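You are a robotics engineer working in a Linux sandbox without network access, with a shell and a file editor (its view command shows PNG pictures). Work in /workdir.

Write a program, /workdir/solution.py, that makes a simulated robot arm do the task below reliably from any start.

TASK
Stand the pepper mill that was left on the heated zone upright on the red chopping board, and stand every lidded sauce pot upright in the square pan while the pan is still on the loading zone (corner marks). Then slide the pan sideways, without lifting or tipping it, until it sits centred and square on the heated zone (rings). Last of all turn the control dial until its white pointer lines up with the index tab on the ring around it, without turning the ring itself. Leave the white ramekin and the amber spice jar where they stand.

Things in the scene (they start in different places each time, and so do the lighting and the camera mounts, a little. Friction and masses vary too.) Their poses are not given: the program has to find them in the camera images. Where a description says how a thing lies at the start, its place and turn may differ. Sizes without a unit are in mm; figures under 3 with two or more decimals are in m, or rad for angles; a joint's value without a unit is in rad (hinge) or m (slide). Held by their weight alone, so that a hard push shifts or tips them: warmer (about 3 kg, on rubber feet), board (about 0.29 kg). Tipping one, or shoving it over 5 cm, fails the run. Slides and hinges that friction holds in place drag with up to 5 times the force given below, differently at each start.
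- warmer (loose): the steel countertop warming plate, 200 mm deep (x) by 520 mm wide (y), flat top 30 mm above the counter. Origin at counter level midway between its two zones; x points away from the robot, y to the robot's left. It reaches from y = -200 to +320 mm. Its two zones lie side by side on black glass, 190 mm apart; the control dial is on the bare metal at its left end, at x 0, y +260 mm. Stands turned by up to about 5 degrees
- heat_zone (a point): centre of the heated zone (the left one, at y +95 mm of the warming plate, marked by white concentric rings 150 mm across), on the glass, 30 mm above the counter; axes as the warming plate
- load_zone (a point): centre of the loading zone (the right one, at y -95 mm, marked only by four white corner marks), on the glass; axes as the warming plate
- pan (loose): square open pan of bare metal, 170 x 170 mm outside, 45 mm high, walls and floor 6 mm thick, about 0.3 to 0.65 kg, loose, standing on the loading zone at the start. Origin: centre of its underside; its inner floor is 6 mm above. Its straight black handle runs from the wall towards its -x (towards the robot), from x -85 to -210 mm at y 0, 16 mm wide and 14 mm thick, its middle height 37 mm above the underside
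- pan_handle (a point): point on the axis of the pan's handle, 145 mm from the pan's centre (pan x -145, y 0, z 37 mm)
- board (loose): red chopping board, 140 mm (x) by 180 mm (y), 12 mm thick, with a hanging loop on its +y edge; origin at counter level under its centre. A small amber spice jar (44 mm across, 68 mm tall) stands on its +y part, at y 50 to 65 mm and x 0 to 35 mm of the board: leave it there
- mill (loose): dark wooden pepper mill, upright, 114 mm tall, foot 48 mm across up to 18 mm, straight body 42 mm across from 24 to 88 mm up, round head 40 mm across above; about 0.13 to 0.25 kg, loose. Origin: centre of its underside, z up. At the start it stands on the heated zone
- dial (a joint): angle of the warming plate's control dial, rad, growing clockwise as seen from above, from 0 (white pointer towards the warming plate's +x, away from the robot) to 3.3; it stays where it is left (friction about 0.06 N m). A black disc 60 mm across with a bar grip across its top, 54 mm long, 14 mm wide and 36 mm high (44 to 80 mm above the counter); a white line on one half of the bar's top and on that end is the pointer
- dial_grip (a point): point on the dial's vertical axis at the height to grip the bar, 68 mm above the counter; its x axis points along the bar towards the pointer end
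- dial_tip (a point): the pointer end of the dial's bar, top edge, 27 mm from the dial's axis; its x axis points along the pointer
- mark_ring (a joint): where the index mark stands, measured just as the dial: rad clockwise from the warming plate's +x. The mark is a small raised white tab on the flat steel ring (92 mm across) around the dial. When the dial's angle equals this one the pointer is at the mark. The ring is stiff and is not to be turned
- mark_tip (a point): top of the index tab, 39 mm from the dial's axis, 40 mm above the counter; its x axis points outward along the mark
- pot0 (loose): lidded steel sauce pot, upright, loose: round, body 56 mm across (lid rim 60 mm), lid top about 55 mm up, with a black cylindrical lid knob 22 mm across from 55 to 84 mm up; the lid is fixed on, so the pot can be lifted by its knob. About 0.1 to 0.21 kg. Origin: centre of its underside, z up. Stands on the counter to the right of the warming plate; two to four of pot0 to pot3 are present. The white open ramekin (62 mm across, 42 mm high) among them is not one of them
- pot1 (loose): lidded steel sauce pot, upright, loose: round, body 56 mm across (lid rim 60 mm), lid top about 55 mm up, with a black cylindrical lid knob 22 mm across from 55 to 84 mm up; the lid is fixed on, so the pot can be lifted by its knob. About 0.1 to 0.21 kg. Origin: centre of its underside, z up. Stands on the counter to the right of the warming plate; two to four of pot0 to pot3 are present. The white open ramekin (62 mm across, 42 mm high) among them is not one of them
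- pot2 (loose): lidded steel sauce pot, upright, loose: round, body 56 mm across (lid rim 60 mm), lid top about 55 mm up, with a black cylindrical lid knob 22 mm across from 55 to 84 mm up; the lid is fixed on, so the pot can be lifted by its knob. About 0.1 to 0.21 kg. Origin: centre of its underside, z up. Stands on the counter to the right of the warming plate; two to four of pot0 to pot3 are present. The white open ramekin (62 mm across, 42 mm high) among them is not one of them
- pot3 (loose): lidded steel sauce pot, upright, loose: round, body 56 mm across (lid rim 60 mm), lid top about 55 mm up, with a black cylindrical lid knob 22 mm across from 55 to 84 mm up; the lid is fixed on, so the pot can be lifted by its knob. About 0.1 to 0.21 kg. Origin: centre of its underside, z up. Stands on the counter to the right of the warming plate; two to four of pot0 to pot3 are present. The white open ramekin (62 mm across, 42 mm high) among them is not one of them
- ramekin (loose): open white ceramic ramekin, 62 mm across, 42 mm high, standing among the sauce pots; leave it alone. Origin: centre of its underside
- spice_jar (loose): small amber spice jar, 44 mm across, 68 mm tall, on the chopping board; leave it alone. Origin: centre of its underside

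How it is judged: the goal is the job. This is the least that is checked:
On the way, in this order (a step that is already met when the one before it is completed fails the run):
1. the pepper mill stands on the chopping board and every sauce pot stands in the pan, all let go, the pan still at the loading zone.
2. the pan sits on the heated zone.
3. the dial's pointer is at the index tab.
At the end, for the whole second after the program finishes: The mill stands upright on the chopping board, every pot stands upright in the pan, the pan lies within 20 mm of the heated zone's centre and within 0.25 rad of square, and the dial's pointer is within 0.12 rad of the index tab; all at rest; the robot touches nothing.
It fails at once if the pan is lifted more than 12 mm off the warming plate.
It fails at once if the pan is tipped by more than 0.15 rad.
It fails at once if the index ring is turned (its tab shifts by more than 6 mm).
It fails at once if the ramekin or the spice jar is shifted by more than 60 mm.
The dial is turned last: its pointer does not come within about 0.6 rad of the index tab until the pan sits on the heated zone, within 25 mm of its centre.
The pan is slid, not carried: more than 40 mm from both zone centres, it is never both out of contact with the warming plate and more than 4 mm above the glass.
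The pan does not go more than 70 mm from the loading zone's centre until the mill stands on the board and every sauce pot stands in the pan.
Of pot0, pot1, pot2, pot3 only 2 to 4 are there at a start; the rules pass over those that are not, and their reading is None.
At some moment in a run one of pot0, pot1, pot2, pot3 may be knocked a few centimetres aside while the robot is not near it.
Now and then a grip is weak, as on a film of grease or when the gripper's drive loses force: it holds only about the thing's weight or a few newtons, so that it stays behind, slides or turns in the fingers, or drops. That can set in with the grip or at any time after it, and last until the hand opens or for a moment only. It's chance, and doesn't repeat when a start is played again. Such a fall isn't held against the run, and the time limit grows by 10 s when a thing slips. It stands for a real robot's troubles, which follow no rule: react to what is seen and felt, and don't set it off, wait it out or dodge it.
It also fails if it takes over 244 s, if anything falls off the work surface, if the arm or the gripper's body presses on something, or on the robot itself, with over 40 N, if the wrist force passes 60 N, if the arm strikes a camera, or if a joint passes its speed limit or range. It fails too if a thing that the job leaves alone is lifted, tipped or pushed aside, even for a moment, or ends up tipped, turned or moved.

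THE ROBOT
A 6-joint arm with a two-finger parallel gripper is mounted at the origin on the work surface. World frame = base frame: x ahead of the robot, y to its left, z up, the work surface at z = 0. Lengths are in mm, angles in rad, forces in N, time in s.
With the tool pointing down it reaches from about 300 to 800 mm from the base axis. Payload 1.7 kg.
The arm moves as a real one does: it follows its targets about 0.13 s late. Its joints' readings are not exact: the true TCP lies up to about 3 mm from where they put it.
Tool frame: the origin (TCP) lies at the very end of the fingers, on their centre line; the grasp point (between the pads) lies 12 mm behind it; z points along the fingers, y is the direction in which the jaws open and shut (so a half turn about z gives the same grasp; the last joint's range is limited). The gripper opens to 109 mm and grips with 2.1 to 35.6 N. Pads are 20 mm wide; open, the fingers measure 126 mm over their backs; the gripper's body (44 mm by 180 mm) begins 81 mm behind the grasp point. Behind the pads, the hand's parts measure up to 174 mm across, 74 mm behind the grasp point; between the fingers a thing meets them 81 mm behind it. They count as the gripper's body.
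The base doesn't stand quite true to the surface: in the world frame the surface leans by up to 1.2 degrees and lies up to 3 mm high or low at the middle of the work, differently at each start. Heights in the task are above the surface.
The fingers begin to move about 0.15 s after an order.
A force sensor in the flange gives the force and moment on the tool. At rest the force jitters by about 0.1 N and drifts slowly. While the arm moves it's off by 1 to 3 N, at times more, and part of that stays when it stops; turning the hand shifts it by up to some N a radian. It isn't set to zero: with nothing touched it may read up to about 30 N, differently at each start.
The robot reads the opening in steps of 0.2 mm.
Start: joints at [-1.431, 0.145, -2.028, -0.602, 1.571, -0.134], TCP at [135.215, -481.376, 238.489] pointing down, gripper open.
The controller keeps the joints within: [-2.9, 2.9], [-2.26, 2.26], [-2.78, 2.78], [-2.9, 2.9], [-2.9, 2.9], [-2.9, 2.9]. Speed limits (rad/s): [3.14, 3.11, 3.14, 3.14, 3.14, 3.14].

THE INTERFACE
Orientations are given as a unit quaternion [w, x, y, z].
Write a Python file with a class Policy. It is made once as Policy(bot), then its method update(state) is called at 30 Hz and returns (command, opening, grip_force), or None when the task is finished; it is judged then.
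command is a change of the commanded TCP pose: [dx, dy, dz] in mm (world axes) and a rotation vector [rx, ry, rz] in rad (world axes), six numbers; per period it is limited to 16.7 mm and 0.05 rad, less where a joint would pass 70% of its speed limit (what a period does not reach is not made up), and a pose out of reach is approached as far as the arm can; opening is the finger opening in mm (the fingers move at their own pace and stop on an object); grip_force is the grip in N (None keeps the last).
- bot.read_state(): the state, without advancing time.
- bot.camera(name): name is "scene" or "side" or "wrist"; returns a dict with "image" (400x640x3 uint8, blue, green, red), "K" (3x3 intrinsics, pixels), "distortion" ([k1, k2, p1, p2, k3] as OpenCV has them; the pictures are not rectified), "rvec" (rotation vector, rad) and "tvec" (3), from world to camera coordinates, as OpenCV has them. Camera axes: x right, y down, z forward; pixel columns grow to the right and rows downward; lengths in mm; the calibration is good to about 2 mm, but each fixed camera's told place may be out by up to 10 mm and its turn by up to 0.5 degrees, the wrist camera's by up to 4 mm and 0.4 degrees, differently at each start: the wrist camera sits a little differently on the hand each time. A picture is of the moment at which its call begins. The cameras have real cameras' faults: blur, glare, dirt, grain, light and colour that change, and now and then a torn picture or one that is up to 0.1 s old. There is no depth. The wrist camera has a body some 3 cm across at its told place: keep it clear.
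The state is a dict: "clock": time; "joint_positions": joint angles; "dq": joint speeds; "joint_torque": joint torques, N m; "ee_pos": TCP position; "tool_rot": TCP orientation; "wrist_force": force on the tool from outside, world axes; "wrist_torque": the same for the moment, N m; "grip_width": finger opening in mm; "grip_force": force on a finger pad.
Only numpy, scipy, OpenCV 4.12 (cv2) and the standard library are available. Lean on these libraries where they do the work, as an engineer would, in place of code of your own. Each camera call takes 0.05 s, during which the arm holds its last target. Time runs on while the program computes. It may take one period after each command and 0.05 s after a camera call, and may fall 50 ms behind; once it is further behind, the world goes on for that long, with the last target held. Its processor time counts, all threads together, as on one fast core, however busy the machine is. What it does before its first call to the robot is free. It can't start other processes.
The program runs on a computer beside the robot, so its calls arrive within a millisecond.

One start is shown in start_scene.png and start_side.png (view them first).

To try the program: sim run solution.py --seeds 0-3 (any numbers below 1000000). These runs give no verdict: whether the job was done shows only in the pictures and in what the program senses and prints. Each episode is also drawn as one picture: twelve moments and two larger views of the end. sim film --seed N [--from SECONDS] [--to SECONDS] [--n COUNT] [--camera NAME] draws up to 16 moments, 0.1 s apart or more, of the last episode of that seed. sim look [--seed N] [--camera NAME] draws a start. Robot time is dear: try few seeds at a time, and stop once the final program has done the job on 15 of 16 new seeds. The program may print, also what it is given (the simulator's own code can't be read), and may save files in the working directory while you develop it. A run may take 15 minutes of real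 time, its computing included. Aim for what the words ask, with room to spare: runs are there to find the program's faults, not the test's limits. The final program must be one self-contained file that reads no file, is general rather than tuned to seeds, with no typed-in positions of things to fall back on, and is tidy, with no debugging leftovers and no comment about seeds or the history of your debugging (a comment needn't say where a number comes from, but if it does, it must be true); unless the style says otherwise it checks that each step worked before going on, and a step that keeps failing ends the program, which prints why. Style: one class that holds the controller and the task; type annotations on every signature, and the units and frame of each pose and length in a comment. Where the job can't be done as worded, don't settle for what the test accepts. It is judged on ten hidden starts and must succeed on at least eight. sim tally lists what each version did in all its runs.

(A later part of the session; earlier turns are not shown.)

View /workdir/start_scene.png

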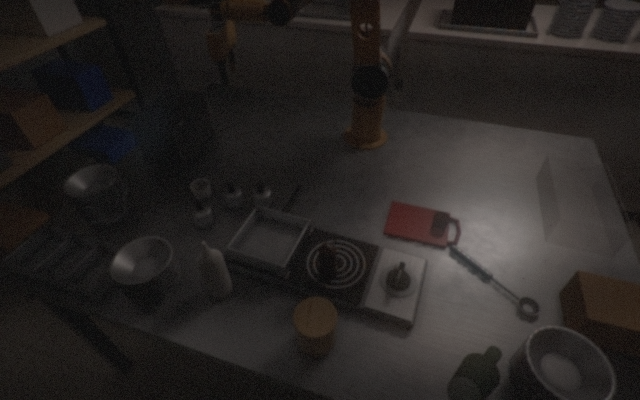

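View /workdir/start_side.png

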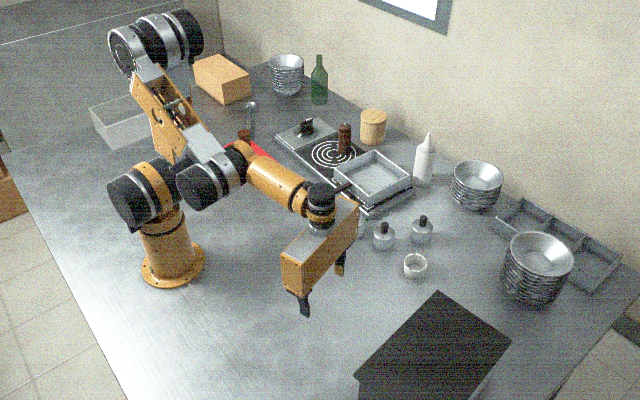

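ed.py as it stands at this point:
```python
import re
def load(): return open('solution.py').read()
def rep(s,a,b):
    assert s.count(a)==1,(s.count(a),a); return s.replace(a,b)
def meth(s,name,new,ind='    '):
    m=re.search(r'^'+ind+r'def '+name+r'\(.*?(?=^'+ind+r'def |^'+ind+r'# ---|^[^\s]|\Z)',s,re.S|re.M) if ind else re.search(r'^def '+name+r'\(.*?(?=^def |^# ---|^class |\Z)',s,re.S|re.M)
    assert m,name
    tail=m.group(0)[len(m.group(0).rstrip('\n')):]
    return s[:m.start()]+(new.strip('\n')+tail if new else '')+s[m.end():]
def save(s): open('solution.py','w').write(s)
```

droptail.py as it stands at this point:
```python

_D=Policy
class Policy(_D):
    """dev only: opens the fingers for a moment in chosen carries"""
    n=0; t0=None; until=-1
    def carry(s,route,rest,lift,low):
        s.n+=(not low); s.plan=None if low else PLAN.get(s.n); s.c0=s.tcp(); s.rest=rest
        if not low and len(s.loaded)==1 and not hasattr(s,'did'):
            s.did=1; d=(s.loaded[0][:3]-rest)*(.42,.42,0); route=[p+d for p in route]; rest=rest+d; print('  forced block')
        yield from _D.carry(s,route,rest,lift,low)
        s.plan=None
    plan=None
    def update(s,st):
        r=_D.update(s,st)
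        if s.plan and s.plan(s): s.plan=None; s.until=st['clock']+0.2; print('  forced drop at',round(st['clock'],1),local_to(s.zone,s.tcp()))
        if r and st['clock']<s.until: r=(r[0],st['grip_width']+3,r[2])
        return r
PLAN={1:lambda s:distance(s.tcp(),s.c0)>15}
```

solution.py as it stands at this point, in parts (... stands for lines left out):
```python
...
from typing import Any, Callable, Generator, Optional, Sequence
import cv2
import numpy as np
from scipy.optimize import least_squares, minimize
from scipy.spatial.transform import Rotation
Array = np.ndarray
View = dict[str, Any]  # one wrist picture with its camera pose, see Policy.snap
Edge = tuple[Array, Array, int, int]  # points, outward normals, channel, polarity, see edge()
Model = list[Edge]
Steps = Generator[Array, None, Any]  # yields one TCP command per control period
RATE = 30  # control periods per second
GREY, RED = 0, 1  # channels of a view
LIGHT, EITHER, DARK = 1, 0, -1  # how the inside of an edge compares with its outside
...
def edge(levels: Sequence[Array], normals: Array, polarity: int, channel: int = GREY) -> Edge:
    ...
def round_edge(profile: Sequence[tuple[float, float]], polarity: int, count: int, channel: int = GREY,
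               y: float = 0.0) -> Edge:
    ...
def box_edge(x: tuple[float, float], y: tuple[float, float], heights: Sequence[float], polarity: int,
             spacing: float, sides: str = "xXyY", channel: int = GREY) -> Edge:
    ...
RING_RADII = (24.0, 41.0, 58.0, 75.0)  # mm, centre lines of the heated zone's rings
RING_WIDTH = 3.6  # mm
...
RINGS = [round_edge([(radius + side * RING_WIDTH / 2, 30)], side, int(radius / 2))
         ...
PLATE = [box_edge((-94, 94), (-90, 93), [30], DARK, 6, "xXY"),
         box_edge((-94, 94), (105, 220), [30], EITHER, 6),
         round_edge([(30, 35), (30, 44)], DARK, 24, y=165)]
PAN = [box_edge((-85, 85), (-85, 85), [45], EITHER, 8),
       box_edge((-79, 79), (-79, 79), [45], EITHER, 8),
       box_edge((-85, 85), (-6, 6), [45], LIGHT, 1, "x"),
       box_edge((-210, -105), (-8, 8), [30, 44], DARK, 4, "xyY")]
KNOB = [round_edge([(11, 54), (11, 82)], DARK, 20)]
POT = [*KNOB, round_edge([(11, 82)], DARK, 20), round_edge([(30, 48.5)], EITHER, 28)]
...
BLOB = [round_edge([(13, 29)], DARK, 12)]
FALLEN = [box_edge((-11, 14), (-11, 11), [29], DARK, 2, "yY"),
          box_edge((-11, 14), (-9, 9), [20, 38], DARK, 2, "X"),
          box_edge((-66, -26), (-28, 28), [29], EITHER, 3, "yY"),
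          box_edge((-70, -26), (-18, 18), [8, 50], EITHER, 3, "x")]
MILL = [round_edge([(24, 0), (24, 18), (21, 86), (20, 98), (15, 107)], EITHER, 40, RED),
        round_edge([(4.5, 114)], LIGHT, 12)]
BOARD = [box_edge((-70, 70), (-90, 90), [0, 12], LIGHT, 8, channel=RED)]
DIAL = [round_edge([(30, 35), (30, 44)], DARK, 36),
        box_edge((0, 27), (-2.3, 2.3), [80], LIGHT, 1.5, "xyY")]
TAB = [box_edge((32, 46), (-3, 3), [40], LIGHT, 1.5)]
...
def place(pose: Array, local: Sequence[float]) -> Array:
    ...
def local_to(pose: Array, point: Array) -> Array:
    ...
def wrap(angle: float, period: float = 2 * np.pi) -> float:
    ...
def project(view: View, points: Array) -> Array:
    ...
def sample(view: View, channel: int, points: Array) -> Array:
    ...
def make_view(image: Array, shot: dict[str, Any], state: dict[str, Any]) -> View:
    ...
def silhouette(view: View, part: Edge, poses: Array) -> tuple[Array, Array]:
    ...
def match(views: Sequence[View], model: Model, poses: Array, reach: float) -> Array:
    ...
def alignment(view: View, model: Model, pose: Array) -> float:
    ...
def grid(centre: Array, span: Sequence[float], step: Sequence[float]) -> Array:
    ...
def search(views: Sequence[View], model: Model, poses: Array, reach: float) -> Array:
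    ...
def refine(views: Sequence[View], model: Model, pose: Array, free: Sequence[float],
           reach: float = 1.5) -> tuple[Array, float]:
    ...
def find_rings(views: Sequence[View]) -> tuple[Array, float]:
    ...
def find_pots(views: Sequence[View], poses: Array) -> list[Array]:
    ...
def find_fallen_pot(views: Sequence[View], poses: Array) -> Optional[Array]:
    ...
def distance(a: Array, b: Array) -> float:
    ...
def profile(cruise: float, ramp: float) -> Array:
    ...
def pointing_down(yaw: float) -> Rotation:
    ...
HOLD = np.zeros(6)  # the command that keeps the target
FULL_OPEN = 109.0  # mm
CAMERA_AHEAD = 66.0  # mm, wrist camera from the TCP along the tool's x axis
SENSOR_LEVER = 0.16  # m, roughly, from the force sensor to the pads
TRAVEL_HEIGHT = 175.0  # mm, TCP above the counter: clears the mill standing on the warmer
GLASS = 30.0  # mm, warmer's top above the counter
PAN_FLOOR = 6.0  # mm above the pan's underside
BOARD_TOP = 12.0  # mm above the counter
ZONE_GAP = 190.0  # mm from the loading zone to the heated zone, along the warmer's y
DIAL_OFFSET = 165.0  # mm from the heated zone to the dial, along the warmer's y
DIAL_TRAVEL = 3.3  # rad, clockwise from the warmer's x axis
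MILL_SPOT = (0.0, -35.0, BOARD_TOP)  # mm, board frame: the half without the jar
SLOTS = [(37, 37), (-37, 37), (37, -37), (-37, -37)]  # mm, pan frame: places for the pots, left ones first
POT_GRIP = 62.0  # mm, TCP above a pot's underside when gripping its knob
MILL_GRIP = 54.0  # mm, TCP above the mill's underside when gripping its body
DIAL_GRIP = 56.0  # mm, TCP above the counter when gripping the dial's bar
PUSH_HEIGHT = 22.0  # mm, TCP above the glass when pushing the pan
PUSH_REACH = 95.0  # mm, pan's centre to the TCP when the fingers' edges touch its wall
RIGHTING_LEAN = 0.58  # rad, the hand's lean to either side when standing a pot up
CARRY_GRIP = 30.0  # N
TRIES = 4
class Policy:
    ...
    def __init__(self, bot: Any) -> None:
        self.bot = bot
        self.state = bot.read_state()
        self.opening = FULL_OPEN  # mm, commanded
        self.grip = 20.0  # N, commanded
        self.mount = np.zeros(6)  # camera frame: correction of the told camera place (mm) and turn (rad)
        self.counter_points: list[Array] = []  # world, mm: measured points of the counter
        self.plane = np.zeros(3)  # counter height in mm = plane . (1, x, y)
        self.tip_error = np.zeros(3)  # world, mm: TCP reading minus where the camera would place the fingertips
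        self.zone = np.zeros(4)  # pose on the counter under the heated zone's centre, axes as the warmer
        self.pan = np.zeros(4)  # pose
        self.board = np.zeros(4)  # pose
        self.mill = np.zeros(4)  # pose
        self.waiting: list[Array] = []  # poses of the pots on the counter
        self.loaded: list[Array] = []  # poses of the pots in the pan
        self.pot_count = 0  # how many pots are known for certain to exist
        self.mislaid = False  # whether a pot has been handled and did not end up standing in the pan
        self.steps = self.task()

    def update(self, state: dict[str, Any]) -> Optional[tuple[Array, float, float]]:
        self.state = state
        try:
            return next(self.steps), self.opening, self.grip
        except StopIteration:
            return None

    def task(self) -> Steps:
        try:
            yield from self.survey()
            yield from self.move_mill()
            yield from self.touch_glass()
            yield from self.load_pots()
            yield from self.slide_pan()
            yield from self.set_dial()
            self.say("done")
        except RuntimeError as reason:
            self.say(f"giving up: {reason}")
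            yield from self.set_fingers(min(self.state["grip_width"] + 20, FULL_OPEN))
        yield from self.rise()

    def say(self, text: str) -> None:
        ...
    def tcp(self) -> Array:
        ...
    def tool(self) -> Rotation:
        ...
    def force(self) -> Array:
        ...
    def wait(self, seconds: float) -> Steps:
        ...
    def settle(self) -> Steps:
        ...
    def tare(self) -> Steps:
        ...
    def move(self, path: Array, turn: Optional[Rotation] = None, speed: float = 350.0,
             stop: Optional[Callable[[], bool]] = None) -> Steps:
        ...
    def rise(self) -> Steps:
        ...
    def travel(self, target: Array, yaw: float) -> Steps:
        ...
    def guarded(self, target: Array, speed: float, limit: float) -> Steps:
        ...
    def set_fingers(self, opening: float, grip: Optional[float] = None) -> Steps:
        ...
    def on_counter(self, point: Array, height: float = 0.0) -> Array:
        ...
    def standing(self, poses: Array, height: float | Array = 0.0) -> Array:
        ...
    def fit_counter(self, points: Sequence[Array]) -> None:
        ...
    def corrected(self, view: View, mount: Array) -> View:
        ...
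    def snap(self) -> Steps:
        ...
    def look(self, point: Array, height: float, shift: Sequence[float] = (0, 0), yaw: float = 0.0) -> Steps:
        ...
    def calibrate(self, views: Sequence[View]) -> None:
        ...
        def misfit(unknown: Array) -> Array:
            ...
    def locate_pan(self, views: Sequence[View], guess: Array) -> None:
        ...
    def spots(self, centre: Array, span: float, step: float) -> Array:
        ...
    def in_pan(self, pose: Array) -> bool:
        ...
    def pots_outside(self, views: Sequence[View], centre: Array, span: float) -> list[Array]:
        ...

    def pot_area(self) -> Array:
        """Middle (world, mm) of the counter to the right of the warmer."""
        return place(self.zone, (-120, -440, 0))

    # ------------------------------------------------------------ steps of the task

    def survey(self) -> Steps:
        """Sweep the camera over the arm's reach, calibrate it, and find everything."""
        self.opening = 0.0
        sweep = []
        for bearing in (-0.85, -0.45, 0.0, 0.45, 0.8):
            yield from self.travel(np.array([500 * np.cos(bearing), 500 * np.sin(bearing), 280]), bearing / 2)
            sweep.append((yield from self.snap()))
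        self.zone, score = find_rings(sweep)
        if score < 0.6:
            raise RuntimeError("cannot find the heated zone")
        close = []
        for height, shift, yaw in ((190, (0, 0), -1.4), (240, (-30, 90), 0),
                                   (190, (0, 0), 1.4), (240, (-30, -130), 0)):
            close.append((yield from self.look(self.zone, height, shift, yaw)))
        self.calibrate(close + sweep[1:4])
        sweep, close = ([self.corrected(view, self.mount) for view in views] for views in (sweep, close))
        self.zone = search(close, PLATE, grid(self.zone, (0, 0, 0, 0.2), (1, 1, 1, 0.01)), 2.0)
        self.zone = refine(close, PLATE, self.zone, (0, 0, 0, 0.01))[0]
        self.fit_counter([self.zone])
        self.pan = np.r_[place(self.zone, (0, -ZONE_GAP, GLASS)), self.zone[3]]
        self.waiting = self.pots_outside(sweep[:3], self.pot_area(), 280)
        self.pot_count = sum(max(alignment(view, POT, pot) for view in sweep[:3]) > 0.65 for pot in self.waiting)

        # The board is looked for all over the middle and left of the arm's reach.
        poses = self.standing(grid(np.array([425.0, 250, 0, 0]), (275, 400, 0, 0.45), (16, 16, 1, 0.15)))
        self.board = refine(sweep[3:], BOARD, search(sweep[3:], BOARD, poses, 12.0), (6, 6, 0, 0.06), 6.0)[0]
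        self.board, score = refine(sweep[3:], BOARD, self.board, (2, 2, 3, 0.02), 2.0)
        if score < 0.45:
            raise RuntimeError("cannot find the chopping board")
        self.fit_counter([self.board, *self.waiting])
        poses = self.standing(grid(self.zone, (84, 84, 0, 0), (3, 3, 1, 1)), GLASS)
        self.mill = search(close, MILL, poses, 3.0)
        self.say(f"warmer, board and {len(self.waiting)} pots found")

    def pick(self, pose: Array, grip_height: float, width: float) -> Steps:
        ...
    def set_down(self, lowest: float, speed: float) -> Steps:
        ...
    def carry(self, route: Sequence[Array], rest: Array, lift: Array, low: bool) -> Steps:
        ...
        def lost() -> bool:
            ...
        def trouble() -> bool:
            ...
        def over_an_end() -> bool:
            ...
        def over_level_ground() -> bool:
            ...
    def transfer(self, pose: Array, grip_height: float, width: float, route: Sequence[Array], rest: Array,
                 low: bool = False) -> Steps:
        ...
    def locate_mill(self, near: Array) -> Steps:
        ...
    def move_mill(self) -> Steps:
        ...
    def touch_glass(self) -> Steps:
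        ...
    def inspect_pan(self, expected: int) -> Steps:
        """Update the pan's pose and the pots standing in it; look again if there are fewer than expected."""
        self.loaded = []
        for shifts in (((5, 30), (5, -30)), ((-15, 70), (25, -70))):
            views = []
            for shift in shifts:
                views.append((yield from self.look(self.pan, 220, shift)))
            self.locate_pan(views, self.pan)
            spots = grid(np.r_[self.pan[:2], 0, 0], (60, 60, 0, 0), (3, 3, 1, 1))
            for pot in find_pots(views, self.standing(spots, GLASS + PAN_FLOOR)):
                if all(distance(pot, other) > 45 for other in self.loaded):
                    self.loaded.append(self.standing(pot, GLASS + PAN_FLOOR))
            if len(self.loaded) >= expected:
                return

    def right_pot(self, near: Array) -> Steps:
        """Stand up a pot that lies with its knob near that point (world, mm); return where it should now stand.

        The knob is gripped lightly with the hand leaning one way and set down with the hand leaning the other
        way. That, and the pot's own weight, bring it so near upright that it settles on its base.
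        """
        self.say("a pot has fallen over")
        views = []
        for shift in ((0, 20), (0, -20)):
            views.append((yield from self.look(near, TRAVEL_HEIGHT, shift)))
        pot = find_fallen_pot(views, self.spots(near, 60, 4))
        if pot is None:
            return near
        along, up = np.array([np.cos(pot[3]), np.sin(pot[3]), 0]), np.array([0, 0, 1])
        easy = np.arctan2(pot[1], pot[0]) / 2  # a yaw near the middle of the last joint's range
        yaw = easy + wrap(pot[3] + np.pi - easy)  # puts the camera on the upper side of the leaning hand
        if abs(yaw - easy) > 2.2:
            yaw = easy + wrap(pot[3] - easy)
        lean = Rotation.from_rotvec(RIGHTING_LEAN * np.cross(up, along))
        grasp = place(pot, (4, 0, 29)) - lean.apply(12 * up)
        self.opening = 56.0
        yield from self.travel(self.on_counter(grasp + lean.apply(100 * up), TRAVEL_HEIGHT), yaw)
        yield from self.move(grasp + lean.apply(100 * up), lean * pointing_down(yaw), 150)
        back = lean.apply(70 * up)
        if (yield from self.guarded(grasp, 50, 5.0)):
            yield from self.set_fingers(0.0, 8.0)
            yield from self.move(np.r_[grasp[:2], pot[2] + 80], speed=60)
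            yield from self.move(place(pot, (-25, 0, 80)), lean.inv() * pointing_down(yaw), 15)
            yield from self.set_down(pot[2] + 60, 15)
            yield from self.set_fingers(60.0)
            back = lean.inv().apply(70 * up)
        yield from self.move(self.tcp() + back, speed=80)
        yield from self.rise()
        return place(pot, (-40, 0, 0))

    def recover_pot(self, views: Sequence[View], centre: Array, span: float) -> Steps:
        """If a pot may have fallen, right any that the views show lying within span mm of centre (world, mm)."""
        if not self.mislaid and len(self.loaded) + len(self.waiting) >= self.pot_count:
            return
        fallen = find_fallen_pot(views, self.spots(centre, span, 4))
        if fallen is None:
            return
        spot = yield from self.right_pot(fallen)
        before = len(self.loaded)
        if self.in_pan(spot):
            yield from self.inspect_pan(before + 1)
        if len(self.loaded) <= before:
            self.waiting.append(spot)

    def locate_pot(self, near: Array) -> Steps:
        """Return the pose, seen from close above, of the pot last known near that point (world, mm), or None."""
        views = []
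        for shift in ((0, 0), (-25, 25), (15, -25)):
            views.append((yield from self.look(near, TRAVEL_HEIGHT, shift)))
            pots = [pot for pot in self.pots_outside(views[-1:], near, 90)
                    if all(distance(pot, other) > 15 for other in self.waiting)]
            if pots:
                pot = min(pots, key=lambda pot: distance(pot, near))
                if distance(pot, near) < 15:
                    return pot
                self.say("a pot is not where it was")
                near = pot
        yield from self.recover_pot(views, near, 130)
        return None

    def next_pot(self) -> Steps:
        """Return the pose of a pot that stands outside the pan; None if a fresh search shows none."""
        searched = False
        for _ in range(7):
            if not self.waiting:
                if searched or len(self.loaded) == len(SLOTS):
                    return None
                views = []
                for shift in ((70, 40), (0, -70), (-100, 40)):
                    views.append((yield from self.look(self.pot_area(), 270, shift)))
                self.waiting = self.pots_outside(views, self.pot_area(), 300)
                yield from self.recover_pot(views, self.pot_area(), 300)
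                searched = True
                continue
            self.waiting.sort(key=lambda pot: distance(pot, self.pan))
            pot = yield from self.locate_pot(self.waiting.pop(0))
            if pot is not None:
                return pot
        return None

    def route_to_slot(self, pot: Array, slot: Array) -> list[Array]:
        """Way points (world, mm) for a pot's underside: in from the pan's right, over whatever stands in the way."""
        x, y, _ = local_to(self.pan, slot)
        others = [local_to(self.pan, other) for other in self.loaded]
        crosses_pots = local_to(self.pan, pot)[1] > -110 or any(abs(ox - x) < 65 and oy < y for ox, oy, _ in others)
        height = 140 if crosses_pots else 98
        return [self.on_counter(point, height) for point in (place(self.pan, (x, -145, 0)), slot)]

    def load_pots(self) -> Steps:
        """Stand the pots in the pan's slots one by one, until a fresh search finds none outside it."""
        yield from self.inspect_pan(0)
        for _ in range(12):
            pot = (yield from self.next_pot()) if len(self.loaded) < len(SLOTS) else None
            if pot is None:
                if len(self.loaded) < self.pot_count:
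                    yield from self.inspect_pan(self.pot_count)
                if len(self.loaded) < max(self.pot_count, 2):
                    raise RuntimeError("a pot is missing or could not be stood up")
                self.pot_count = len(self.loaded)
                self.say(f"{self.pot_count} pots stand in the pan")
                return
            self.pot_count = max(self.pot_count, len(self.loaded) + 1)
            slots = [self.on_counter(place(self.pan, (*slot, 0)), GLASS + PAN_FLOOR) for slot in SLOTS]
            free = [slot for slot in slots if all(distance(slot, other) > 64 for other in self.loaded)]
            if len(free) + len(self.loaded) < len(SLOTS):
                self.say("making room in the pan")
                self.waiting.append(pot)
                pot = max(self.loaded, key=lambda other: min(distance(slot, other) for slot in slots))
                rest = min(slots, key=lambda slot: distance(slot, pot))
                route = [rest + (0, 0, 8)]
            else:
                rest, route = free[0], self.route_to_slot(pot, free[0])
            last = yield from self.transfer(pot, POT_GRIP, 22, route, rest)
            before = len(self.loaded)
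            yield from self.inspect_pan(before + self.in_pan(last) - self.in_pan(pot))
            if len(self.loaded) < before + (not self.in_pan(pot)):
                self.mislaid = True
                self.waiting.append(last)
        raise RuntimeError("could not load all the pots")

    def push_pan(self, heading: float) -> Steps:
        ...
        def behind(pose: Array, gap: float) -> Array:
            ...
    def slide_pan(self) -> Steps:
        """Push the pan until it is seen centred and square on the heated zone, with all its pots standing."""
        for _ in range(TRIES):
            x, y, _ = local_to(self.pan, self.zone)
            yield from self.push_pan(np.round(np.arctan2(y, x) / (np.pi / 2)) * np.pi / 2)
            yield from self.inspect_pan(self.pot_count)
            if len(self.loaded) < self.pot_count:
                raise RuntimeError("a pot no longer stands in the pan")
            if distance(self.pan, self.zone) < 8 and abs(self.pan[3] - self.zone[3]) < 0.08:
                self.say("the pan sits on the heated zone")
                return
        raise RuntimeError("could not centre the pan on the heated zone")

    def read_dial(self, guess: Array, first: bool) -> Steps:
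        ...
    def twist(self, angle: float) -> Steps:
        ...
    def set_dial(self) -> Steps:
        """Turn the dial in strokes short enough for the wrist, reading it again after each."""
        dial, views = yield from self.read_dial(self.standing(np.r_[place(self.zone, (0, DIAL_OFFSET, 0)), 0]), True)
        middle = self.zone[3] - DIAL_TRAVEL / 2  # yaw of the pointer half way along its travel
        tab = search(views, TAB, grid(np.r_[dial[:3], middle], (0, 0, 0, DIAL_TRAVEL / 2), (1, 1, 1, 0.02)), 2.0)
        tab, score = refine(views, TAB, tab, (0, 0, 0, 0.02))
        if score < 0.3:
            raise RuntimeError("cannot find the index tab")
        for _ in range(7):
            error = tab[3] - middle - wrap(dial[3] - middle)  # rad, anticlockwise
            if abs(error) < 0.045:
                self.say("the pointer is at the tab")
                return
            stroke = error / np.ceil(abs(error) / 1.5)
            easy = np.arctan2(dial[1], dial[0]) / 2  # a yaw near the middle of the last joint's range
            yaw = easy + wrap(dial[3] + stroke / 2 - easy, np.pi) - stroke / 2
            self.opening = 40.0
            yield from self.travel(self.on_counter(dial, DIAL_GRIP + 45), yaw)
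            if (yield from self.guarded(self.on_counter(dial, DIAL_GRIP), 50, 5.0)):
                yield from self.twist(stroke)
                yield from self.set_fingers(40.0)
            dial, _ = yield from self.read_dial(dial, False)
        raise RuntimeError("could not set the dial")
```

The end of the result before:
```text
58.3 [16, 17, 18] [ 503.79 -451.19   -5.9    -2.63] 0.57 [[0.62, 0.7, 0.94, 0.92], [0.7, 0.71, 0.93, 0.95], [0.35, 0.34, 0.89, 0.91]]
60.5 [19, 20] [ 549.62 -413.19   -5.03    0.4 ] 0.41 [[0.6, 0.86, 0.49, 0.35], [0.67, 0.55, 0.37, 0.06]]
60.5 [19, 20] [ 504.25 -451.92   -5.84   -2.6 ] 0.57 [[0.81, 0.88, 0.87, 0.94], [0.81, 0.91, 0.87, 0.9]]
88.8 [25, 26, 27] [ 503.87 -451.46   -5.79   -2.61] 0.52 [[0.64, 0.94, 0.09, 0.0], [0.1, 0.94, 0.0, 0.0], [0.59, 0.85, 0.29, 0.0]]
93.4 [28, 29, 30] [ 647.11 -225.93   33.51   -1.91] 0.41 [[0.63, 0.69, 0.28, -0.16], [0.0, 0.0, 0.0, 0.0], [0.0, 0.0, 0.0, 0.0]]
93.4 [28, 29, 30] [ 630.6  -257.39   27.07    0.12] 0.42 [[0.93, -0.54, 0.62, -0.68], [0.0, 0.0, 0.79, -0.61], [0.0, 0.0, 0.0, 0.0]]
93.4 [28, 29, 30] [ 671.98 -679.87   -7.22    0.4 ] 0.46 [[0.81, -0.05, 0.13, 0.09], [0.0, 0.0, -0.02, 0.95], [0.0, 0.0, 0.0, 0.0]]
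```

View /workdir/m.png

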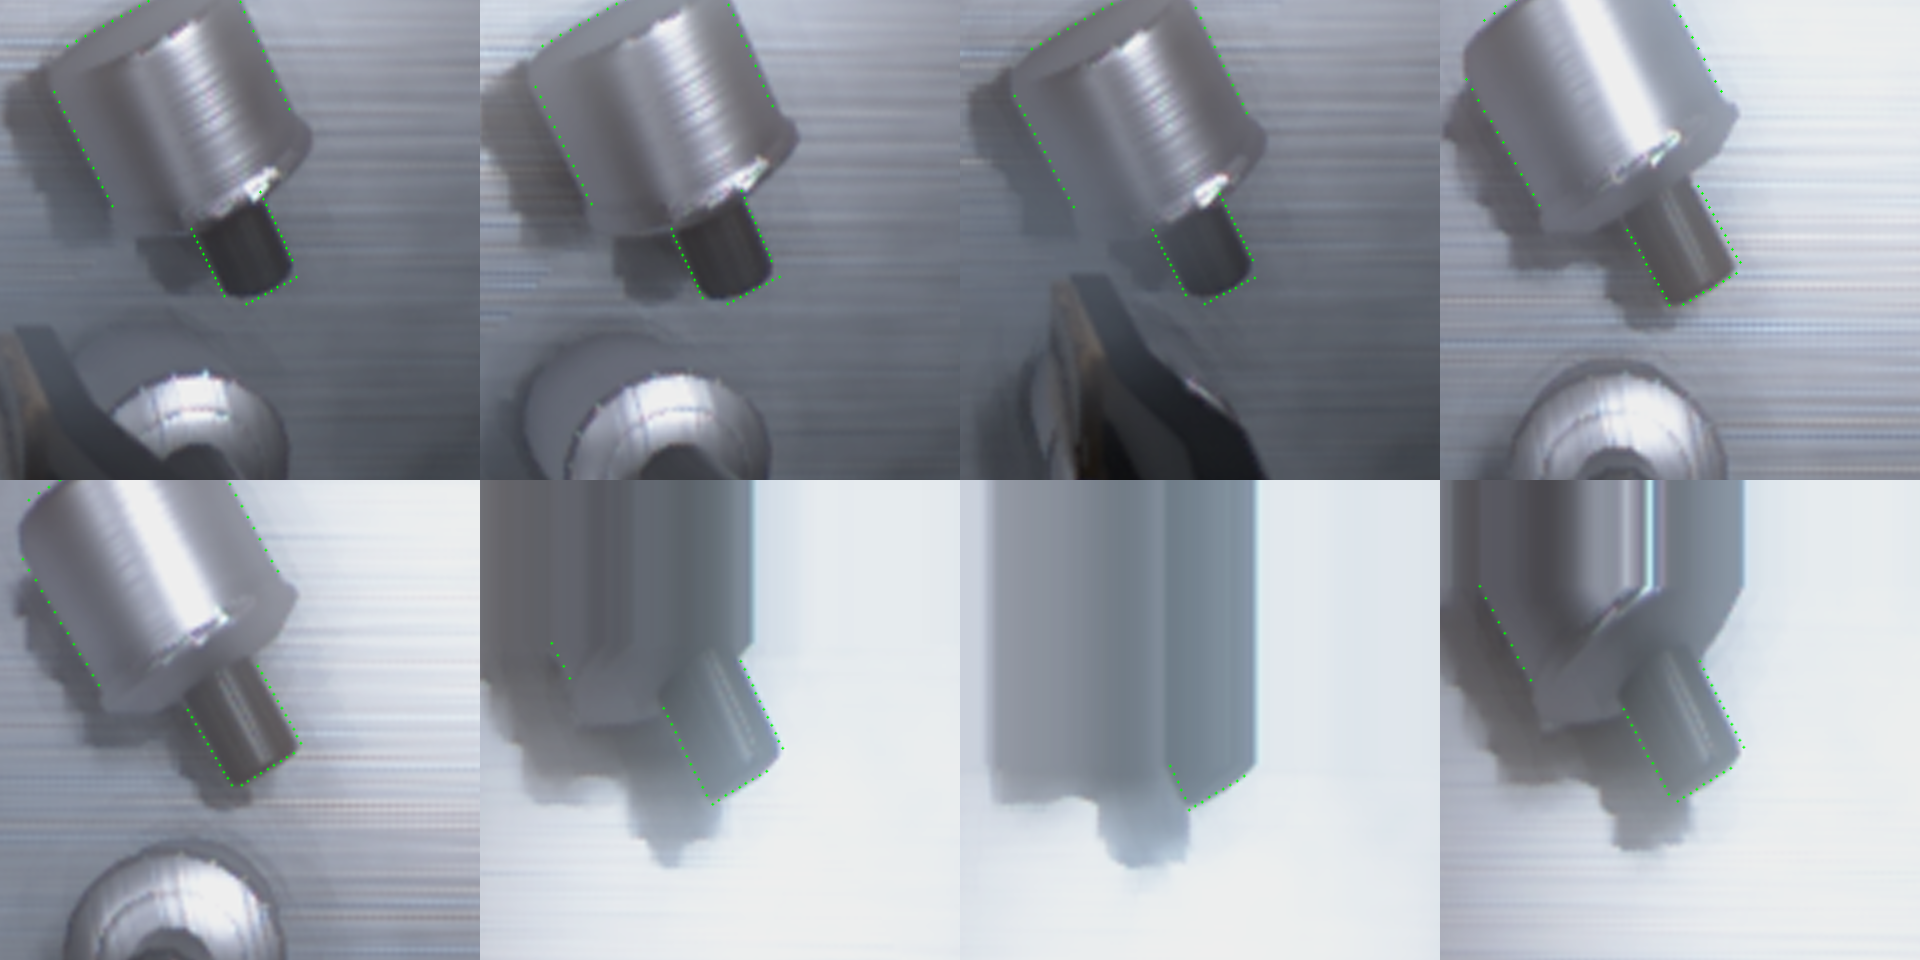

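```bash
cd /workdir; python3 - <<'E'
from ed import *
s=load()
s=meth(s,'recover_pot','''
    def note_fallen(self, views: Sequence[View], centre: Array, span: float) -> None:
        """If a pot may have fallen, note any that the views show lying within span mm of centre (world, mm)."""
        if self.mislaid or len(self.loaded) + len(self.waiting) < self.pot_count:
            pot = find_fallen_pot(views, self.spots(centre, span, 4))
            if pot is not None and all(distance(pot, other) > 40 for other in self.lying):
                self.say("a pot has fallen over")
                self.lying.append(pot)
''')
s=rep(s,"""        self.say("a pot has fallen over")
        views = []""","        views = []")
s=rep(s,"yield from self.recover_pot(views, near, 130)","self.note_fallen(views, near, 130)")
s=meth(s,'next_pot','''
    def next_pot(self) -> Steps:
        """Return the pose of a pot that stands outside the pan; None if a fresh search shows none.

        A fallen pot is righted at once if it is in the pan, else when the standing ones are out of the way.
        """
        searched = False
        for _ in range(10):
            if self.lying and (not self.waiting or self.in_pan(self.lying[-1])):
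                spot = yield from self.right_pot(self.lying.pop())
                before = len(self.loaded)
                if self.in_pan(spot):
                    yield from self.inspect_pan(before + 1)
                if len(self.loaded) <= before:
                    self.waiting.append(spot)
            elif self.waiting:
                self.waiting.sort(key=lambda pot: distance(pot, self.pan))
                pot = yield from self.locate_pot(self.waiting.pop(0))
                if pot is not None:
                    return pot
            elif searched or len(self.loaded) == len(SLOTS):
                break
            else:
                views = []
                for shift in ((70, 40), (0, -70), (-100, 40)):
                    views.append((yield from self.look(self.pot_area(), 270, shift)))
                self.waiting = self.pots_outside(views, self.pot_area(), 300)
                self.note_fallen(views, self.pot_area(), 300)
                searched = True
        return None
''')
s=rep(s,"        self.loaded: list[Array] = []","        self.lying: list[Array] = []  # poses of pots on their sides, in the frame of FALLEN\n        self.loaded: list[Array] = []")
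s=rep(s,"poses of pots on their sides, in the frame of FALLEN","poses of pots on their sides, origin and axes as in FALLEN")
s=rep(s,"if len(self.loaded) < max(self.pot_count, 2):","if self.lying or len(self.loaded) < max(self.pot_count, 2):")
s=rep(s,"self.pot_count = max(self.pot_count, len(self.loaded) + 1)","self.pot_count = max(self.pot_count, len(self.loaded) + len(self.lying) + 1)")
s=rep(s,"""            if pot is not None and all(distance(pot, other) > 40""","""            if pot is not None and all(distance(pot, other) > 60""")
save(s)
t=open('droptail.py').read().replace("len(s.loaded)==1 and","False and")
open('droptail.py','w').write(t)
E
cat solution.py devtail.py droptail.py > drop.py; sim run drop.py --seeds 15-16; awk 'length>120' solution.py; sed -n '1,/^# -* the task/p' solution.py
```

```text
seed 15: ran (156.37 s, 4.58 s of it while the program computed)
  peaks (forces smoothed over 0.04 s; joint_speed as a share of its limit): {'wrist_N': 14.23, 'joint_speed': 0.52}
  printed:
      16.4 s  warmer, board and 2 pots found
      32.1 s  the mill stands on the board
      forced drop at 48.4 [ -61.62 -446.07  154.92]
      49.3 s  the load was dropped
      56.9 s  a pot has fallen over
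      58.4 s  a pot is not where it was
     110.3 s  2 pots stand in the pan
     128.0 s  the pan sits on the heated zone
     155.1 s  the pointer is at the tab
     155.1 s  done
    tip 0.8 slots [[-36.0, 37.0], [37.0, 38.0]]
    mount [ 0.71 -1.42 -0.31  3.27  4.27 -3.73] plane [-4.34  6.78 10.88] pan [-0.68  0.18 29.33] 0.004
    log 578 26
seed 16: ran (184.9 s, 6.13 s of it while the program computed)
  peaks (forces smoothed over 0.04 s; joint_speed as a share of its limit): {'wrist_N': 18.03, 'joint_speed': 0.68}
  printed:
      16.3 s  warmer, board and 3 pots found
      31.4 s  the mill stands on the board
      forced drop at 48.1 [ -33.23 -418.42  166.49]
      49.0 s  the load was dropped
      56.8 s  a pot has fallen over
      62.7 s  the grip is weak: setting the load down
     138.7 s  3 pots stand in the pan
     157.7 s  the pan sits on the heated zone
     183.6 s  the pointer is at the tab
     183.6 s  done
    tip 1.3 slots [[39.0, -37.0], [37.0, 38.0], [-40.0, 39.0]]
    mount [-1.19 -3.48 -0.51  2.49 -1.55 -5.69] plane [  1.39   3.67 -12.22] pan [-0.18 -0.35 29.79] 0.002
    log 590 36
seed 15 drawn, picture: /workdir/pics/film_39_15.png
seed 16 drawn, picture: /workdir/pics/film_39_16.png
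2 run
        """Return the dial's pose (x axis along the pointer) and the views used; only a first reading fits its height."""
"""Load the pan, clear the heated zone, slide the pan onto it and set the dial.

Everything is found with the wrist camera, by matching outlines of the known shapes to its pictures.

Units and frames: lengths are in mm, angles in rad, forces in N, times in s. Points are in the world
(base) frame unless a comment names another one. A "pose" is [x, y, z, yaw]: a thing's origin in the
world frame and its turn about +z, anticlockwise from above. The hand's yaw is that of the tool's x axis.
"""
from typing import Any, Callable, Generator, Optional, Sequence

import cv2
import numpy as np
from scipy.optimize import least_squares, minimize
from scipy.spatial.transform import Rotation

Array = np.ndarray
View = dict[str, Any]  # one wrist picture with its camera pose, see Policy.snap
Edge = tuple[Array, Array, int, int]  # points, outward normals, channel, polarity, see edge()
Model = list[Edge]
Steps = Generator[Array, None, Any]  # yields one TCP command per control period

RATE = 30  # control periods per second
GREY, RED = 0, 1  # channels of a view
LIGHT, EITHER, DARK = 1, 0, -1  # how the inside of an edge compares with its outside

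# ---------------------------------------------------------------- shapes (mm, each in its own frame)


def edge(levels: Sequence[Array], normals: Array, polarity: int, channel: int = GREY) -> Edge:
    """An outline given at several heights; the camera's place decides which one forms the silhouette."""
    return np.stack(levels, 1).astype(np.float32), normals.astype(np.float32), channel, polarity


def round_edge(profile: Sequence[tuple[float, float]], polarity: int, count: int, channel: int = GREY,
               y: float = 0.0) -> Edge:
    """Outline of an upright solid of revolution standing at (0, y); profile is (radius, height) pairs; all mm."""
    angles = (np.arange(count) + 0.5) * 2 * np.pi / count
    normals = np.c_[np.cos(angles), np.sin(angles), np.zeros(count)]
    return edge([normals * radius + (0, y, z) for radius, z in profile], normals, polarity, channel)


def box_edge(x: tuple[float, float], y: tuple[float, float], heights: Sequence[float], polarity: int,
             spacing: float, sides: str = "xXyY", channel: int = GREY) -> Edge:
    """Outline of a box spanning x and y (mm); in sides, x is the face at low x, X that at high x, and so on."""
    points, normals = [], []
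    for side in sides:
        axis, high = "xy".index(side.lower()), side.isupper()
        start, stop = (y, x)[axis]
        count = max(2, round((stop - start) / spacing))
        point, normal = np.zeros((count, 3)), np.zeros((count, 3))
        point[:, axis] = (x, y)[axis][high]
        point[:, 1 - axis] = start + (np.arange(count) + 0.5) * (stop - start) / count
        normal[:, axis] = 1 if high else -1
        points.append(point)
        normals.append(normal)
    return edge([np.vstack(points) + (0, 0, z) for z in heights], np.vstack(normals), polarity, channel)


RING_RADII = (24.0, 41.0, 58.0, 75.0)  # mm, centre lines of the heated zone's rings
RING_WIDTH = 3.6  # mm
# RINGS and PLATE have their origin on the counter under the heated zone's centre, axes as the warmer.
RINGS = [round_edge([(radius + side * RING_WIDTH / 2, 30)], side, int(radius / 2))
         for radius in RING_RADII for side in (LIGHT, DARK)]
PLATE = [box_edge((-94, 94), (-90, 93), [30], DARK, 6, "xXY"),
         box_edge((-94, 94), (105, 220), [30], EITHER, 6),
         round_edge([(30, 35), (30, 44)], DARK, 24, y=165)]
PAN = [box_edge((-85, 85), (-85, 85), [45], EITHER, 8),
       box_edge((-79, 79), (-79, 79), [45], EITHER, 8),
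       box_edge((-85, 85), (-6, 6), [45], LIGHT, 1, "x"),
       box_edge((-210, -105), (-8, 8), [30, 44], DARK, 4, "xyY")]
KNOB = [round_edge([(11, 54), (11, 82)], DARK, 20)]
POT = [*KNOB, round_edge([(11, 82)], DARK, 20), round_edge([(30, 48.5)], EITHER, 28)]
# A pot on its side: origin on the surface under the middle of its knob, x axis from its underside to the knob.
BLOB = [round_edge([(13, 29)], DARK, 12)]
FALLEN = [box_edge((-11, 14), (-11, 11), [29], DARK, 2, "yY"),
          box_edge((-11, 14), (-9, 9), [20, 38], DARK, 2, "X"),
          box_edge((-66, -26), (-28, 28), [29], EITHER, 3, "yY"),
          box_edge((-70, -26), (-18, 18), [8, 50], EITHER, 3, "x")]
MILL = [round_edge([(24, 0), (24, 18), (21, 86), (20, 98), (15, 107)], EITHER, 40, RED),
        round_edge([(4.5, 114)], LIGHT, 12)]
BOARD = [box_edge((-70, 70), (-90, 90), [0, 12], LIGHT, 8, channel=RED)]
DIAL = [round_edge([(30, 35), (30, 44)], DARK, 36),
        box_edge((0, 27), (-2.3, 2.3), [80], LIGHT, 1.5, "xyY")]
TAB = [box_edge((32, 46), (-3, 3), [40], LIGHT, 1.5)]

# ---------------------------------------------------------------- geometry and matching


def place(pose: Array, local: Sequence[float]) -> Array:
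    """World point (mm) of a point given in the frame of pose."""
    return pose[:3] + Rotation.from_euler("z", pose[3]).apply(local)


def local_to(pose: Array, point: Array) -> Array:
    """A world point (mm) in the frame of pose."""
    return Rotation.from_euler("z", -pose[3]).apply(point[..., :3] - pose[:3])


def wrap(angle: float, period: float = 2 * np.pi) -> float:
    """The angle (rad) brought to within half a period of zero."""
    return (angle + period / 2) % period - period / 2


def project(view: View, points: Array) -> Array:
    """Pixels of world points (mm), of any leading shape; cv2.projectPoints is too slow for dense searches."""
    rays = (points - view["eye"].astype(points.dtype)) @ view["axes"].astype(points.dtype)
    depth = np.maximum(rays[..., 2], 1)
    x, y = rays[..., 0] / depth, rays[..., 1] / depth
    r2 = np.minimum(x * x + y * y, 4)
    k1, k2 = view["distortion"][:2].tolist()
    (fx, _, cx), (_, fy, cy), _ = view["K"].tolist()
    gain = 1 + r2 * (k1 + r2 * k2)
    return np.stack([x * gain * fx + cx, y * gain * fy + cy], -1)


def sample(view: View, channel: int, points: Array) -> Array:
    """Channel values at an M x N x 3 array of world points (mm); NaN where hidden or out of the picture."""
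    pixels = project(view, points).astype(np.float32)
    return cv2.remap(view["channels"][channel], pixels, None, cv2.INTER_LINEAR, borderValue=np.nan)


def make_view(image: Array, shot: dict[str, Any], state: dict[str, Any]) -> View:
    """Turn a wrist picture into contrast channels, with the hand masked out, and attach the told camera pose."""
    axes = cv2.Rodrigues(np.asarray(shot["rvec"], float))[0].T  # columns: camera axes in the world
    eye = -axes @ np.ravel(shot["tvec"])  # camera centre, world, mm
    view = {"axes": axes, "eye": eye, "told": (axes, eye),
            "K": np.asarray(shot["K"], float), "distortion": np.ravel(shot["distortion"])}
    image = cv2.GaussianBlur(image.astype(np.float32), (0, 0), 0.7)
    grey = cv2.cvtColor(image, cv2.COLOR_BGR2GRAY)
    grey = grey / (0.12 * (cv2.blur(grey, (61, 61)) + 15))
    red = cv2.GaussianBlur(np.log((image[..., 2] + 15) / (image[..., 1] + 15)), (0, 0), 0.8) / 0.08
    hand = np.zeros(grey.shape, np.uint8)
    hand[288:] = 1  # the gripper's body fills the rows below this one
    tool = Rotation.from_quat(state["tool_rot"], scalar_first=True)
    half = state["grip_width"] / 2
    for side in (-1, 1):
        finger = [(x, side * y, z) for x in (-14, 14) for y in (half - 4, half + 18) for z in (-75, 3)]  # tool, mm
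        pixels = project(view, tool.apply(finger) + state["ee_pos"])
        cv2.fillConvexPoly(hand, cv2.convexHull(pixels.astype(np.int32)), 1)
    view["channels"] = [np.where(hand, np.float32(np.nan), channel) for channel in (grey, red)]
    return view


def silhouette(view: View, part: Edge, poses: Array) -> tuple[Array, Array]:
    """World points (mm) and normals, each M x N x 3, of an edge as this view sees it at M poses."""
    points, normals = part[:2]
    poses = poses.astype(np.float32)
    turn = Rotation.from_euler("z", poses[:, 3:]).as_matrix().astype(np.float32).transpose(0, 2, 1)
    chosen = points[:, 0]
    if points.shape[1] > 1:
        eye = (turn @ (view["eye"].astype(np.float32) - poses[:, :3])[..., None])[..., 0]  # model frame
        outward = (points * normals[:, None]).sum(-1) - (eye @ normals.T)[..., None]
        level = (outward / (eye[:, 2, None, None] - points[..., 2])).argmax(-1)
        chosen = points[np.arange(len(points)), level]
    return chosen @ turn + poses[:, None, :3], normals @ turn


def match(views: Sequence[View], model: Model, poses: Array, reach: float) -> Array:
    """How well the model shows at each pose, at most 1, from the contrast reach mm to either side of its edges."""
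    total, seen = np.zeros(len(poses)), np.zeros(len(poses))
    for view in views:
        for part in model:
            points, normals = silhouette(view, part, poses)
            channel, polarity = part[2:]
            step = sample(view, channel, points - reach * normals) - sample(view, channel, points + reach * normals)
            step = step * polarity if polarity else np.abs(step)
            total += np.nansum(step / (1 + np.abs(step)), 1)
            seen += np.isfinite(step).sum(1)
    return total / np.maximum(seen, 0.8 * sum(len(part[0]) for part in model))


def alignment(view: View, model: Model, pose: Array) -> float:
    """How well the picture's edges run along the model's, whatever their contrast: 0 by chance, at most 1."""
    shares = []
    for part in model:
        points, normals = silhouette(view, part, pose[None])
        across, along = (sample(view, part[2], points - 1.5 * way) - sample(view, part[2], points + 1.5 * way)
                         for way in (normals, np.cross(normals, np.float32([0, 0, 1]))))
        agreeing = np.maximum(across * part[3], 0) if part[3] else across
        shares.append(np.nan_to_num((agreeing ** 2 - along ** 2) / (across ** 2 + along ** 2 + 0.06)).mean())
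    return float(np.mean(shares))


def grid(centre: Array, span: Sequence[float], step: Sequence[float]) -> Array:
    """Poses within +-span of centre, step apart (both as [x, y, z, yaw] in mm and rad)."""
    ranges = [c + d * np.arange(-round(s / d), round(s / d) + 1) for c, s, d in zip(centre, span, step)]
    return np.stack(np.meshgrid(*ranges, indexing="ij"), -1).reshape(-1, 4)


def search(views: Sequence[View], model: Model, poses: Array, reach: float) -> Array:
    """The pose, of those given, at which the model shows best."""
    return poses[match(views, model, poses, reach).argmax()]


def refine(views: Sequence[View], model: Model, pose: Array, free: Sequence[float],
           reach: float = 1.5) -> tuple[Array, float]:
    """Best pose near the given one, and its match; free is the first step for [x, y, z, yaw], 0 to hold one."""
    basis = np.diag(free)[np.nonzero(free)]
    start = np.zeros(len(basis))
    result = minimize(lambda u: -match(views, model, (pose + u @ basis)[None], reach)[0], start,
                      method="Nelder-Mead", options={"initial_simplex": np.vstack([start, np.eye(len(basis))]),
                                                     "xatol": 0.06, "fatol": 1e-3, "maxfev": 120})
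    return pose + result.x @ basis, -result.fun


def find_rings(views: Sequence[View]) -> tuple[Array, float]:
    """Pose under the heated zone's centre (yaw unknown) and its correlation, from the views' plan pictures."""
    cell = 2.5  # mm
    offsets = np.arange(-34, 35) * cell
    radius = np.hypot(*np.meshgrid(offsets, offsets))
    template = sum(np.exp(-((radius - r) / 3) ** 2) for r in RING_RADII).astype(np.float32)
    best = np.zeros(4), -1.0
    for view in views:
        xs, ys = (view["eye"][i] + np.arange(-130, 131) * cell for i in (0, 1))
        points = np.stack([*np.meshgrid(xs, ys, indexing="ij"), np.full((len(xs), len(ys)), 30.0)], -1)
        plan = sample(view, GREY, points)
        ridges = np.nan_to_num(np.tanh(plan - cv2.GaussianBlur(plan, (9, 9), 2)))
        scores = cv2.matchTemplate(ridges, template - template.mean(), cv2.TM_CCORR)
        scores /= ((template - template.mean()) ** 2).sum()
        i, j = np.unravel_index(scores.argmax(), scores.shape)
        if scores[i, j] > best[1]:
            best = np.array([xs[i + 34], ys[j + 34], 0, 0]), float(scores[i, j])
    return best


def find_pots(views: Sequence[View], poses: Array) -> list[Array]:
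    """Poses of the upright pots that stand at, or within a few mm of, any of the given poses."""
    scores = match(views, KNOB, poses, 4.0)
    pots = []
    for _ in range(12):
        if not len(poses) or scores.max() < 0.35:
            break
        pose = poses[scores.argmax()]
        scores[np.linalg.norm(poses[:, :2] - pose[:2], axis=1) < 35] = -1
        pose = search(views, POT, grid(pose, (4.5, 4.5, 0, 0), (1.5, 1.5, 1, 1)), 2.0)
        pose = refine(views, POT, pose, (1, 1, 3 * (len(views) > 1), 0))[0]
        if max(alignment(view, POT, pose) for view in views) > 0.58 and all(distance(pose, pot) > 45 for pot in pots):
            pots.append(pose)
    return pots


def find_fallen_pot(views: Sequence[View], poses: Array) -> Optional[Array]:
    """Pose of a pot that lies on its side with its knob near one of the given poses, or None."""
    scores = match(views, BLOB, poses, 6.0)
    for _ in range(10):
        pose = poses[scores.argmax()]
        scores[np.linalg.norm(poses[:, :2] - pose[:2], axis=1) < 25] = -1
        pose = search(views, FALLEN, grid(pose, (9, 9, 0, np.pi), (3, 3, 1, 0.12)), 3.0)
        pose = refine(views, FALLEN, pose, (1.5, 1.5, 0, 0.05))[0]
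        if sorted(alignment(view, FALLEN, pose) for view in views)[-2] > 0.55:
            return pose
    return None


def distance(a: Array, b: Array) -> float:
    """Horizontal distance (mm) between two points or poses."""
    return float(np.hypot(*(a[:2] - b[:2])))


def profile(cruise: float, ramp: float) -> Array:
    """Share of a move to make in each period: cruise s worth of constant speed, eased in and out over ramp s."""
    shares = np.convolve(np.ones(max(1, round(cruise * RATE))), np.hanning(round(ramp * RATE) + 2)[1:-1])
    return shares / shares.sum()


def pointing_down(yaw: float) -> Rotation:
    """Tool orientation in the world with the fingers straight down and the tool's x axis at yaw (rad)."""
    return Rotation.from_euler("xz", [np.pi, yaw])


# ---------------------------------------------------------------- the task
```

```bash
cd /workdir; python3 - <<'E'
from ed import *
s=load()
s=rep(s,'"""Load the pan, clear the heated zone, slide','"""Clear the heated zone, load the pan, slide')
s=rep(s,"def round_edge(profile:","def round_edge(section:")
s=rep(s,"profile is (radius, height) pairs","section is (radius, height) pairs")
s=rep(s,"for radius, z in profile]","for radius, z in section]")
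s=rep(s,"""    scores = match(views, KNOB, poses, 4.0)
""","""    if not len(poses):
        return []
    scores = match(views, KNOB, poses, 4.0)
""")
s=rep(s,"if not len(poses) or scores.max()","if scores.max()")
s=rep(s,'''"""Return the dial's pose (x axis along the pointer) and the views used; only a first reading fits its height."""''','''"""Return the dial's pose (x axis along the pointer) and the views; only a first reading fits its height."""''')
s=rep(s,"PAN = [box_edge((-85, 85), (-85, 85)","# The standing things have their origin at the centre of their underside.\nPAN = [box_edge((-85, 85), (-85, 85)")
blk=s[s.index("# A pot on its side:"):s.index("MILL = [")]
s=s.replace(blk,"")
s=rep(s,"DIAL = [round_edge","# DIAL and TAB have their origin on the counter under the dial's axis, x along the pointer or the tab.\nDIAL = [round_edge")
s=rep(s,"LIGHT, 1.5)]\n\n# ---","LIGHT, 1.5)]\n"+blk+"\n# ---")
s=rep(s,'self.say("the pan sits on the heated zone")','self.say(f"the pan sits on the heated zone, {distance(self.pan, self.zone):.0f} mm from its centre")')
s=rep(s,'self.say("the pointer is at the tab")','self.say(f"the pointer is at the tab, {abs(error):.2f} rad off")')
s=rep(s,"""    def task(self) -> Steps:
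""",'''    def task(self) -> Steps:
        """The steps in order; one that keeps failing raises RuntimeError, which ends the run with its reason."""
''')
s=rep(s,"""    def update(self, state: dict[str, Any]) -> Optional[tuple[Array, float, float]]:
""",'''    def update(self, state: dict[str, Any]) -> Optional[tuple[Array, float, float]]:
        """Return the TCP command (world axes, mm and rad), opening (mm) and grip (N); None when finished."""
''')
s=rep(s,"""    def survey(self) -> Steps:""","""    def survey(self) -> Steps:""")
s=rep(s,"        for bearing in (-0.85, -0.45, 0.0, 0.45, 0.8):\n","        for bearing in (-0.85, -0.45, 0.0, 0.45, 0.8):  # rad, along an arc in the middle of the reach\n")
s=rep(s,"TRIES = 4\n","TRIES = 4  # attempts at a step before giving up\n")
save(s)
E
awk 'length>120' solution.py; python3 -c "import solution"; md5sum solution.py; sim run solution.py --seeds 100-107
```

```text
04ef604b521b80fee75f91aa3a05a947  solution.py
seed 100: ran (124.12 s, 3.27 s of it while the program computed)
  peaks (forces smoothed over 0.04 s; joint_speed as a share of its limit): {'wrist_N': 16.7, 'joint_speed': 0.51}
  printed:
      16.9 s  warmer, board and 2 pots found
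      32.7 s  the mill stands on the board
      60.7 s  a pot is not where it was
      80.6 s  2 pots stand in the pan
      96.6 s  the pan sits on the heated zone, 2 mm from its centre
     122.8 s  the pointer is at the tab, 0.00 rad off
     122.8 s  done
seed 101: ran (185.97 s, 5.68 s of it while the program computed)
  peaks (forces smoothed over 0.04 s; joint_speed as a share of its limit): {'wrist_N': 15.0, 'joint_speed': 0.46}
  printed:
      16.4 s  warmer, board and 3 pots found
      31.6 s  the mill stands on the board
      59.4 s  a pot is not where it was
     105.6 s  the grip is weak: setting the load down
     118.8 s  the grip is weak: setting the load down
     142.3 s  4 pots stand in the pan
     158.3 s  the pan sits on the heated zone, 0 mm from its centre
     184.7 s  the pointer is at the tab, 0.03 rad off
     184.7 s  done
seed 102: ran (148.74 s, 3.71 s of it while the program computed)
  peaks (forces smoothed over 0.04 s; joint_speed as a share of its limit): {'wrist_N': 19.55, 'joint_speed': 0.45}
  printed:
      15.7 s  warmer, board and 4 pots found
      31.4 s  the mill stands on the board
      43.3 s  a pot is not where it was
     105.7 s  4 pots stand in the pan
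     121.7 s  the pan sits on the heated zone, 1 mm from its centre
     147.4 s  the pointer is at the tab, 0.02 rad off
     147.4 s  done
seed 103: ran (119.78 s, 2.93 s of it while the program computed)
  peaks (forces smoothed over 0.04 s; joint_speed as a share of its limit): {'wrist_N': 14.83, 'joint_speed': 0.52}
  printed:
      15.7 s  warmer, board and 2 pots found
      31.1 s  the mill stands on the board
      57.5 s  a pot is not where it was
      76.1 s  2 pots stand in the pan
      92.5 s  the pan sits on the heated zone, 0 mm from its centre
     118.5 s  the pointer is at the tab, 0.01 rad off
     118.5 s  done
seed 104: ran (138.81 s, 3.81 s of it while the program computed)
  peaks (forces smoothed over 0.04 s; joint_speed as a share of its limit): {'wrist_N': 15.1, 'joint_speed': 0.54}
  printed:
      16.4 s  warmer, board and 3 pots found
      30.9 s  the mill stands on the board
      41.9 s  a pot is not where it was
      93.9 s  3 pots stand in the pan
     110.0 s  the pan sits on the heated zone, 1 mm from its centre
     137.5 s  the pointer is at the tab, 0.03 rad off
     137.5 s  done
seed 105: ran (152.39 s, 3.56 s of it while the program computed)
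  peaks (forces smoothed over 0.04 s; joint_speed as a share of its limit): {'wrist_N': 20.34, 'joint_speed': 0.46}
  printed:
      16.4 s  warmer, board and 4 pots found
      30.6 s  the mill stands on the board
      91.1 s  a pot is not where it was
     106.4 s  4 pots stand in the pan
     124.9 s  the pan sits on the heated zone, 1 mm from its centre
     151.1 s  the pointer is at the tab, 0.01 rad off
     151.1 s  done
seed 106: ran (170.31 s, 4.19 s of it while the program computed)
  peaks (forces smoothed over 0.04 s; joint_speed as a share of its limit): {'wrist_N': 16.39, 'joint_speed': 0.46}
  printed:
      15.7 s  warmer, board and 4 pots found
      30.7 s  the mill stands on the board
      42.0 s  a pot is not where it was
      47.7 s  the grip is weak: setting the load down
     116.7 s  4 pots stand in the pan
     134.1 s  the pan sits on the heated zone, 1 mm from its centre
     169.0 s  the pointer is at the tab, 0.01 rad off
     169.0 s  done
seed 107: ran (146.78 s, 3.73 s of it while the program computed)
  peaks (forces smoothed over 0.04 s; joint_speed as a share of its limit): {'wrist_N': 17.53, 'joint_speed': 0.45}
  printed:
      15.7 s  warmer, board and 4 pots found
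      30.6 s  the mill stands on the board
     103.6 s  4 pots stand in the pan
     119.5 s  the pan sits on the heated zone, 1 mm from its centre
     145.5 s  the pointer is at the tab, 0.01 rad off
     145.5 s  done
seed 100 drawn, picture: /workdir/pics/film_47_100.png
seed 101 drawn, picture: /workdir/pics/film_47_101.png
seed 102 drawn, picture: /workdir/pics/film_47_102.png
seed 103 drawn, picture: /workdir/pics/film_47_103.png
seed 104 drawn, picture: /workdir/pics/film_47_104.png
seed 105 drawn, picture: /workdir/pics/film_47_105.png
seed 106 drawn, picture: /workdir/pics/film_47_106.png
seed 107 drawn, picture: /workdir/pics/film_47_107.png
8 run
```

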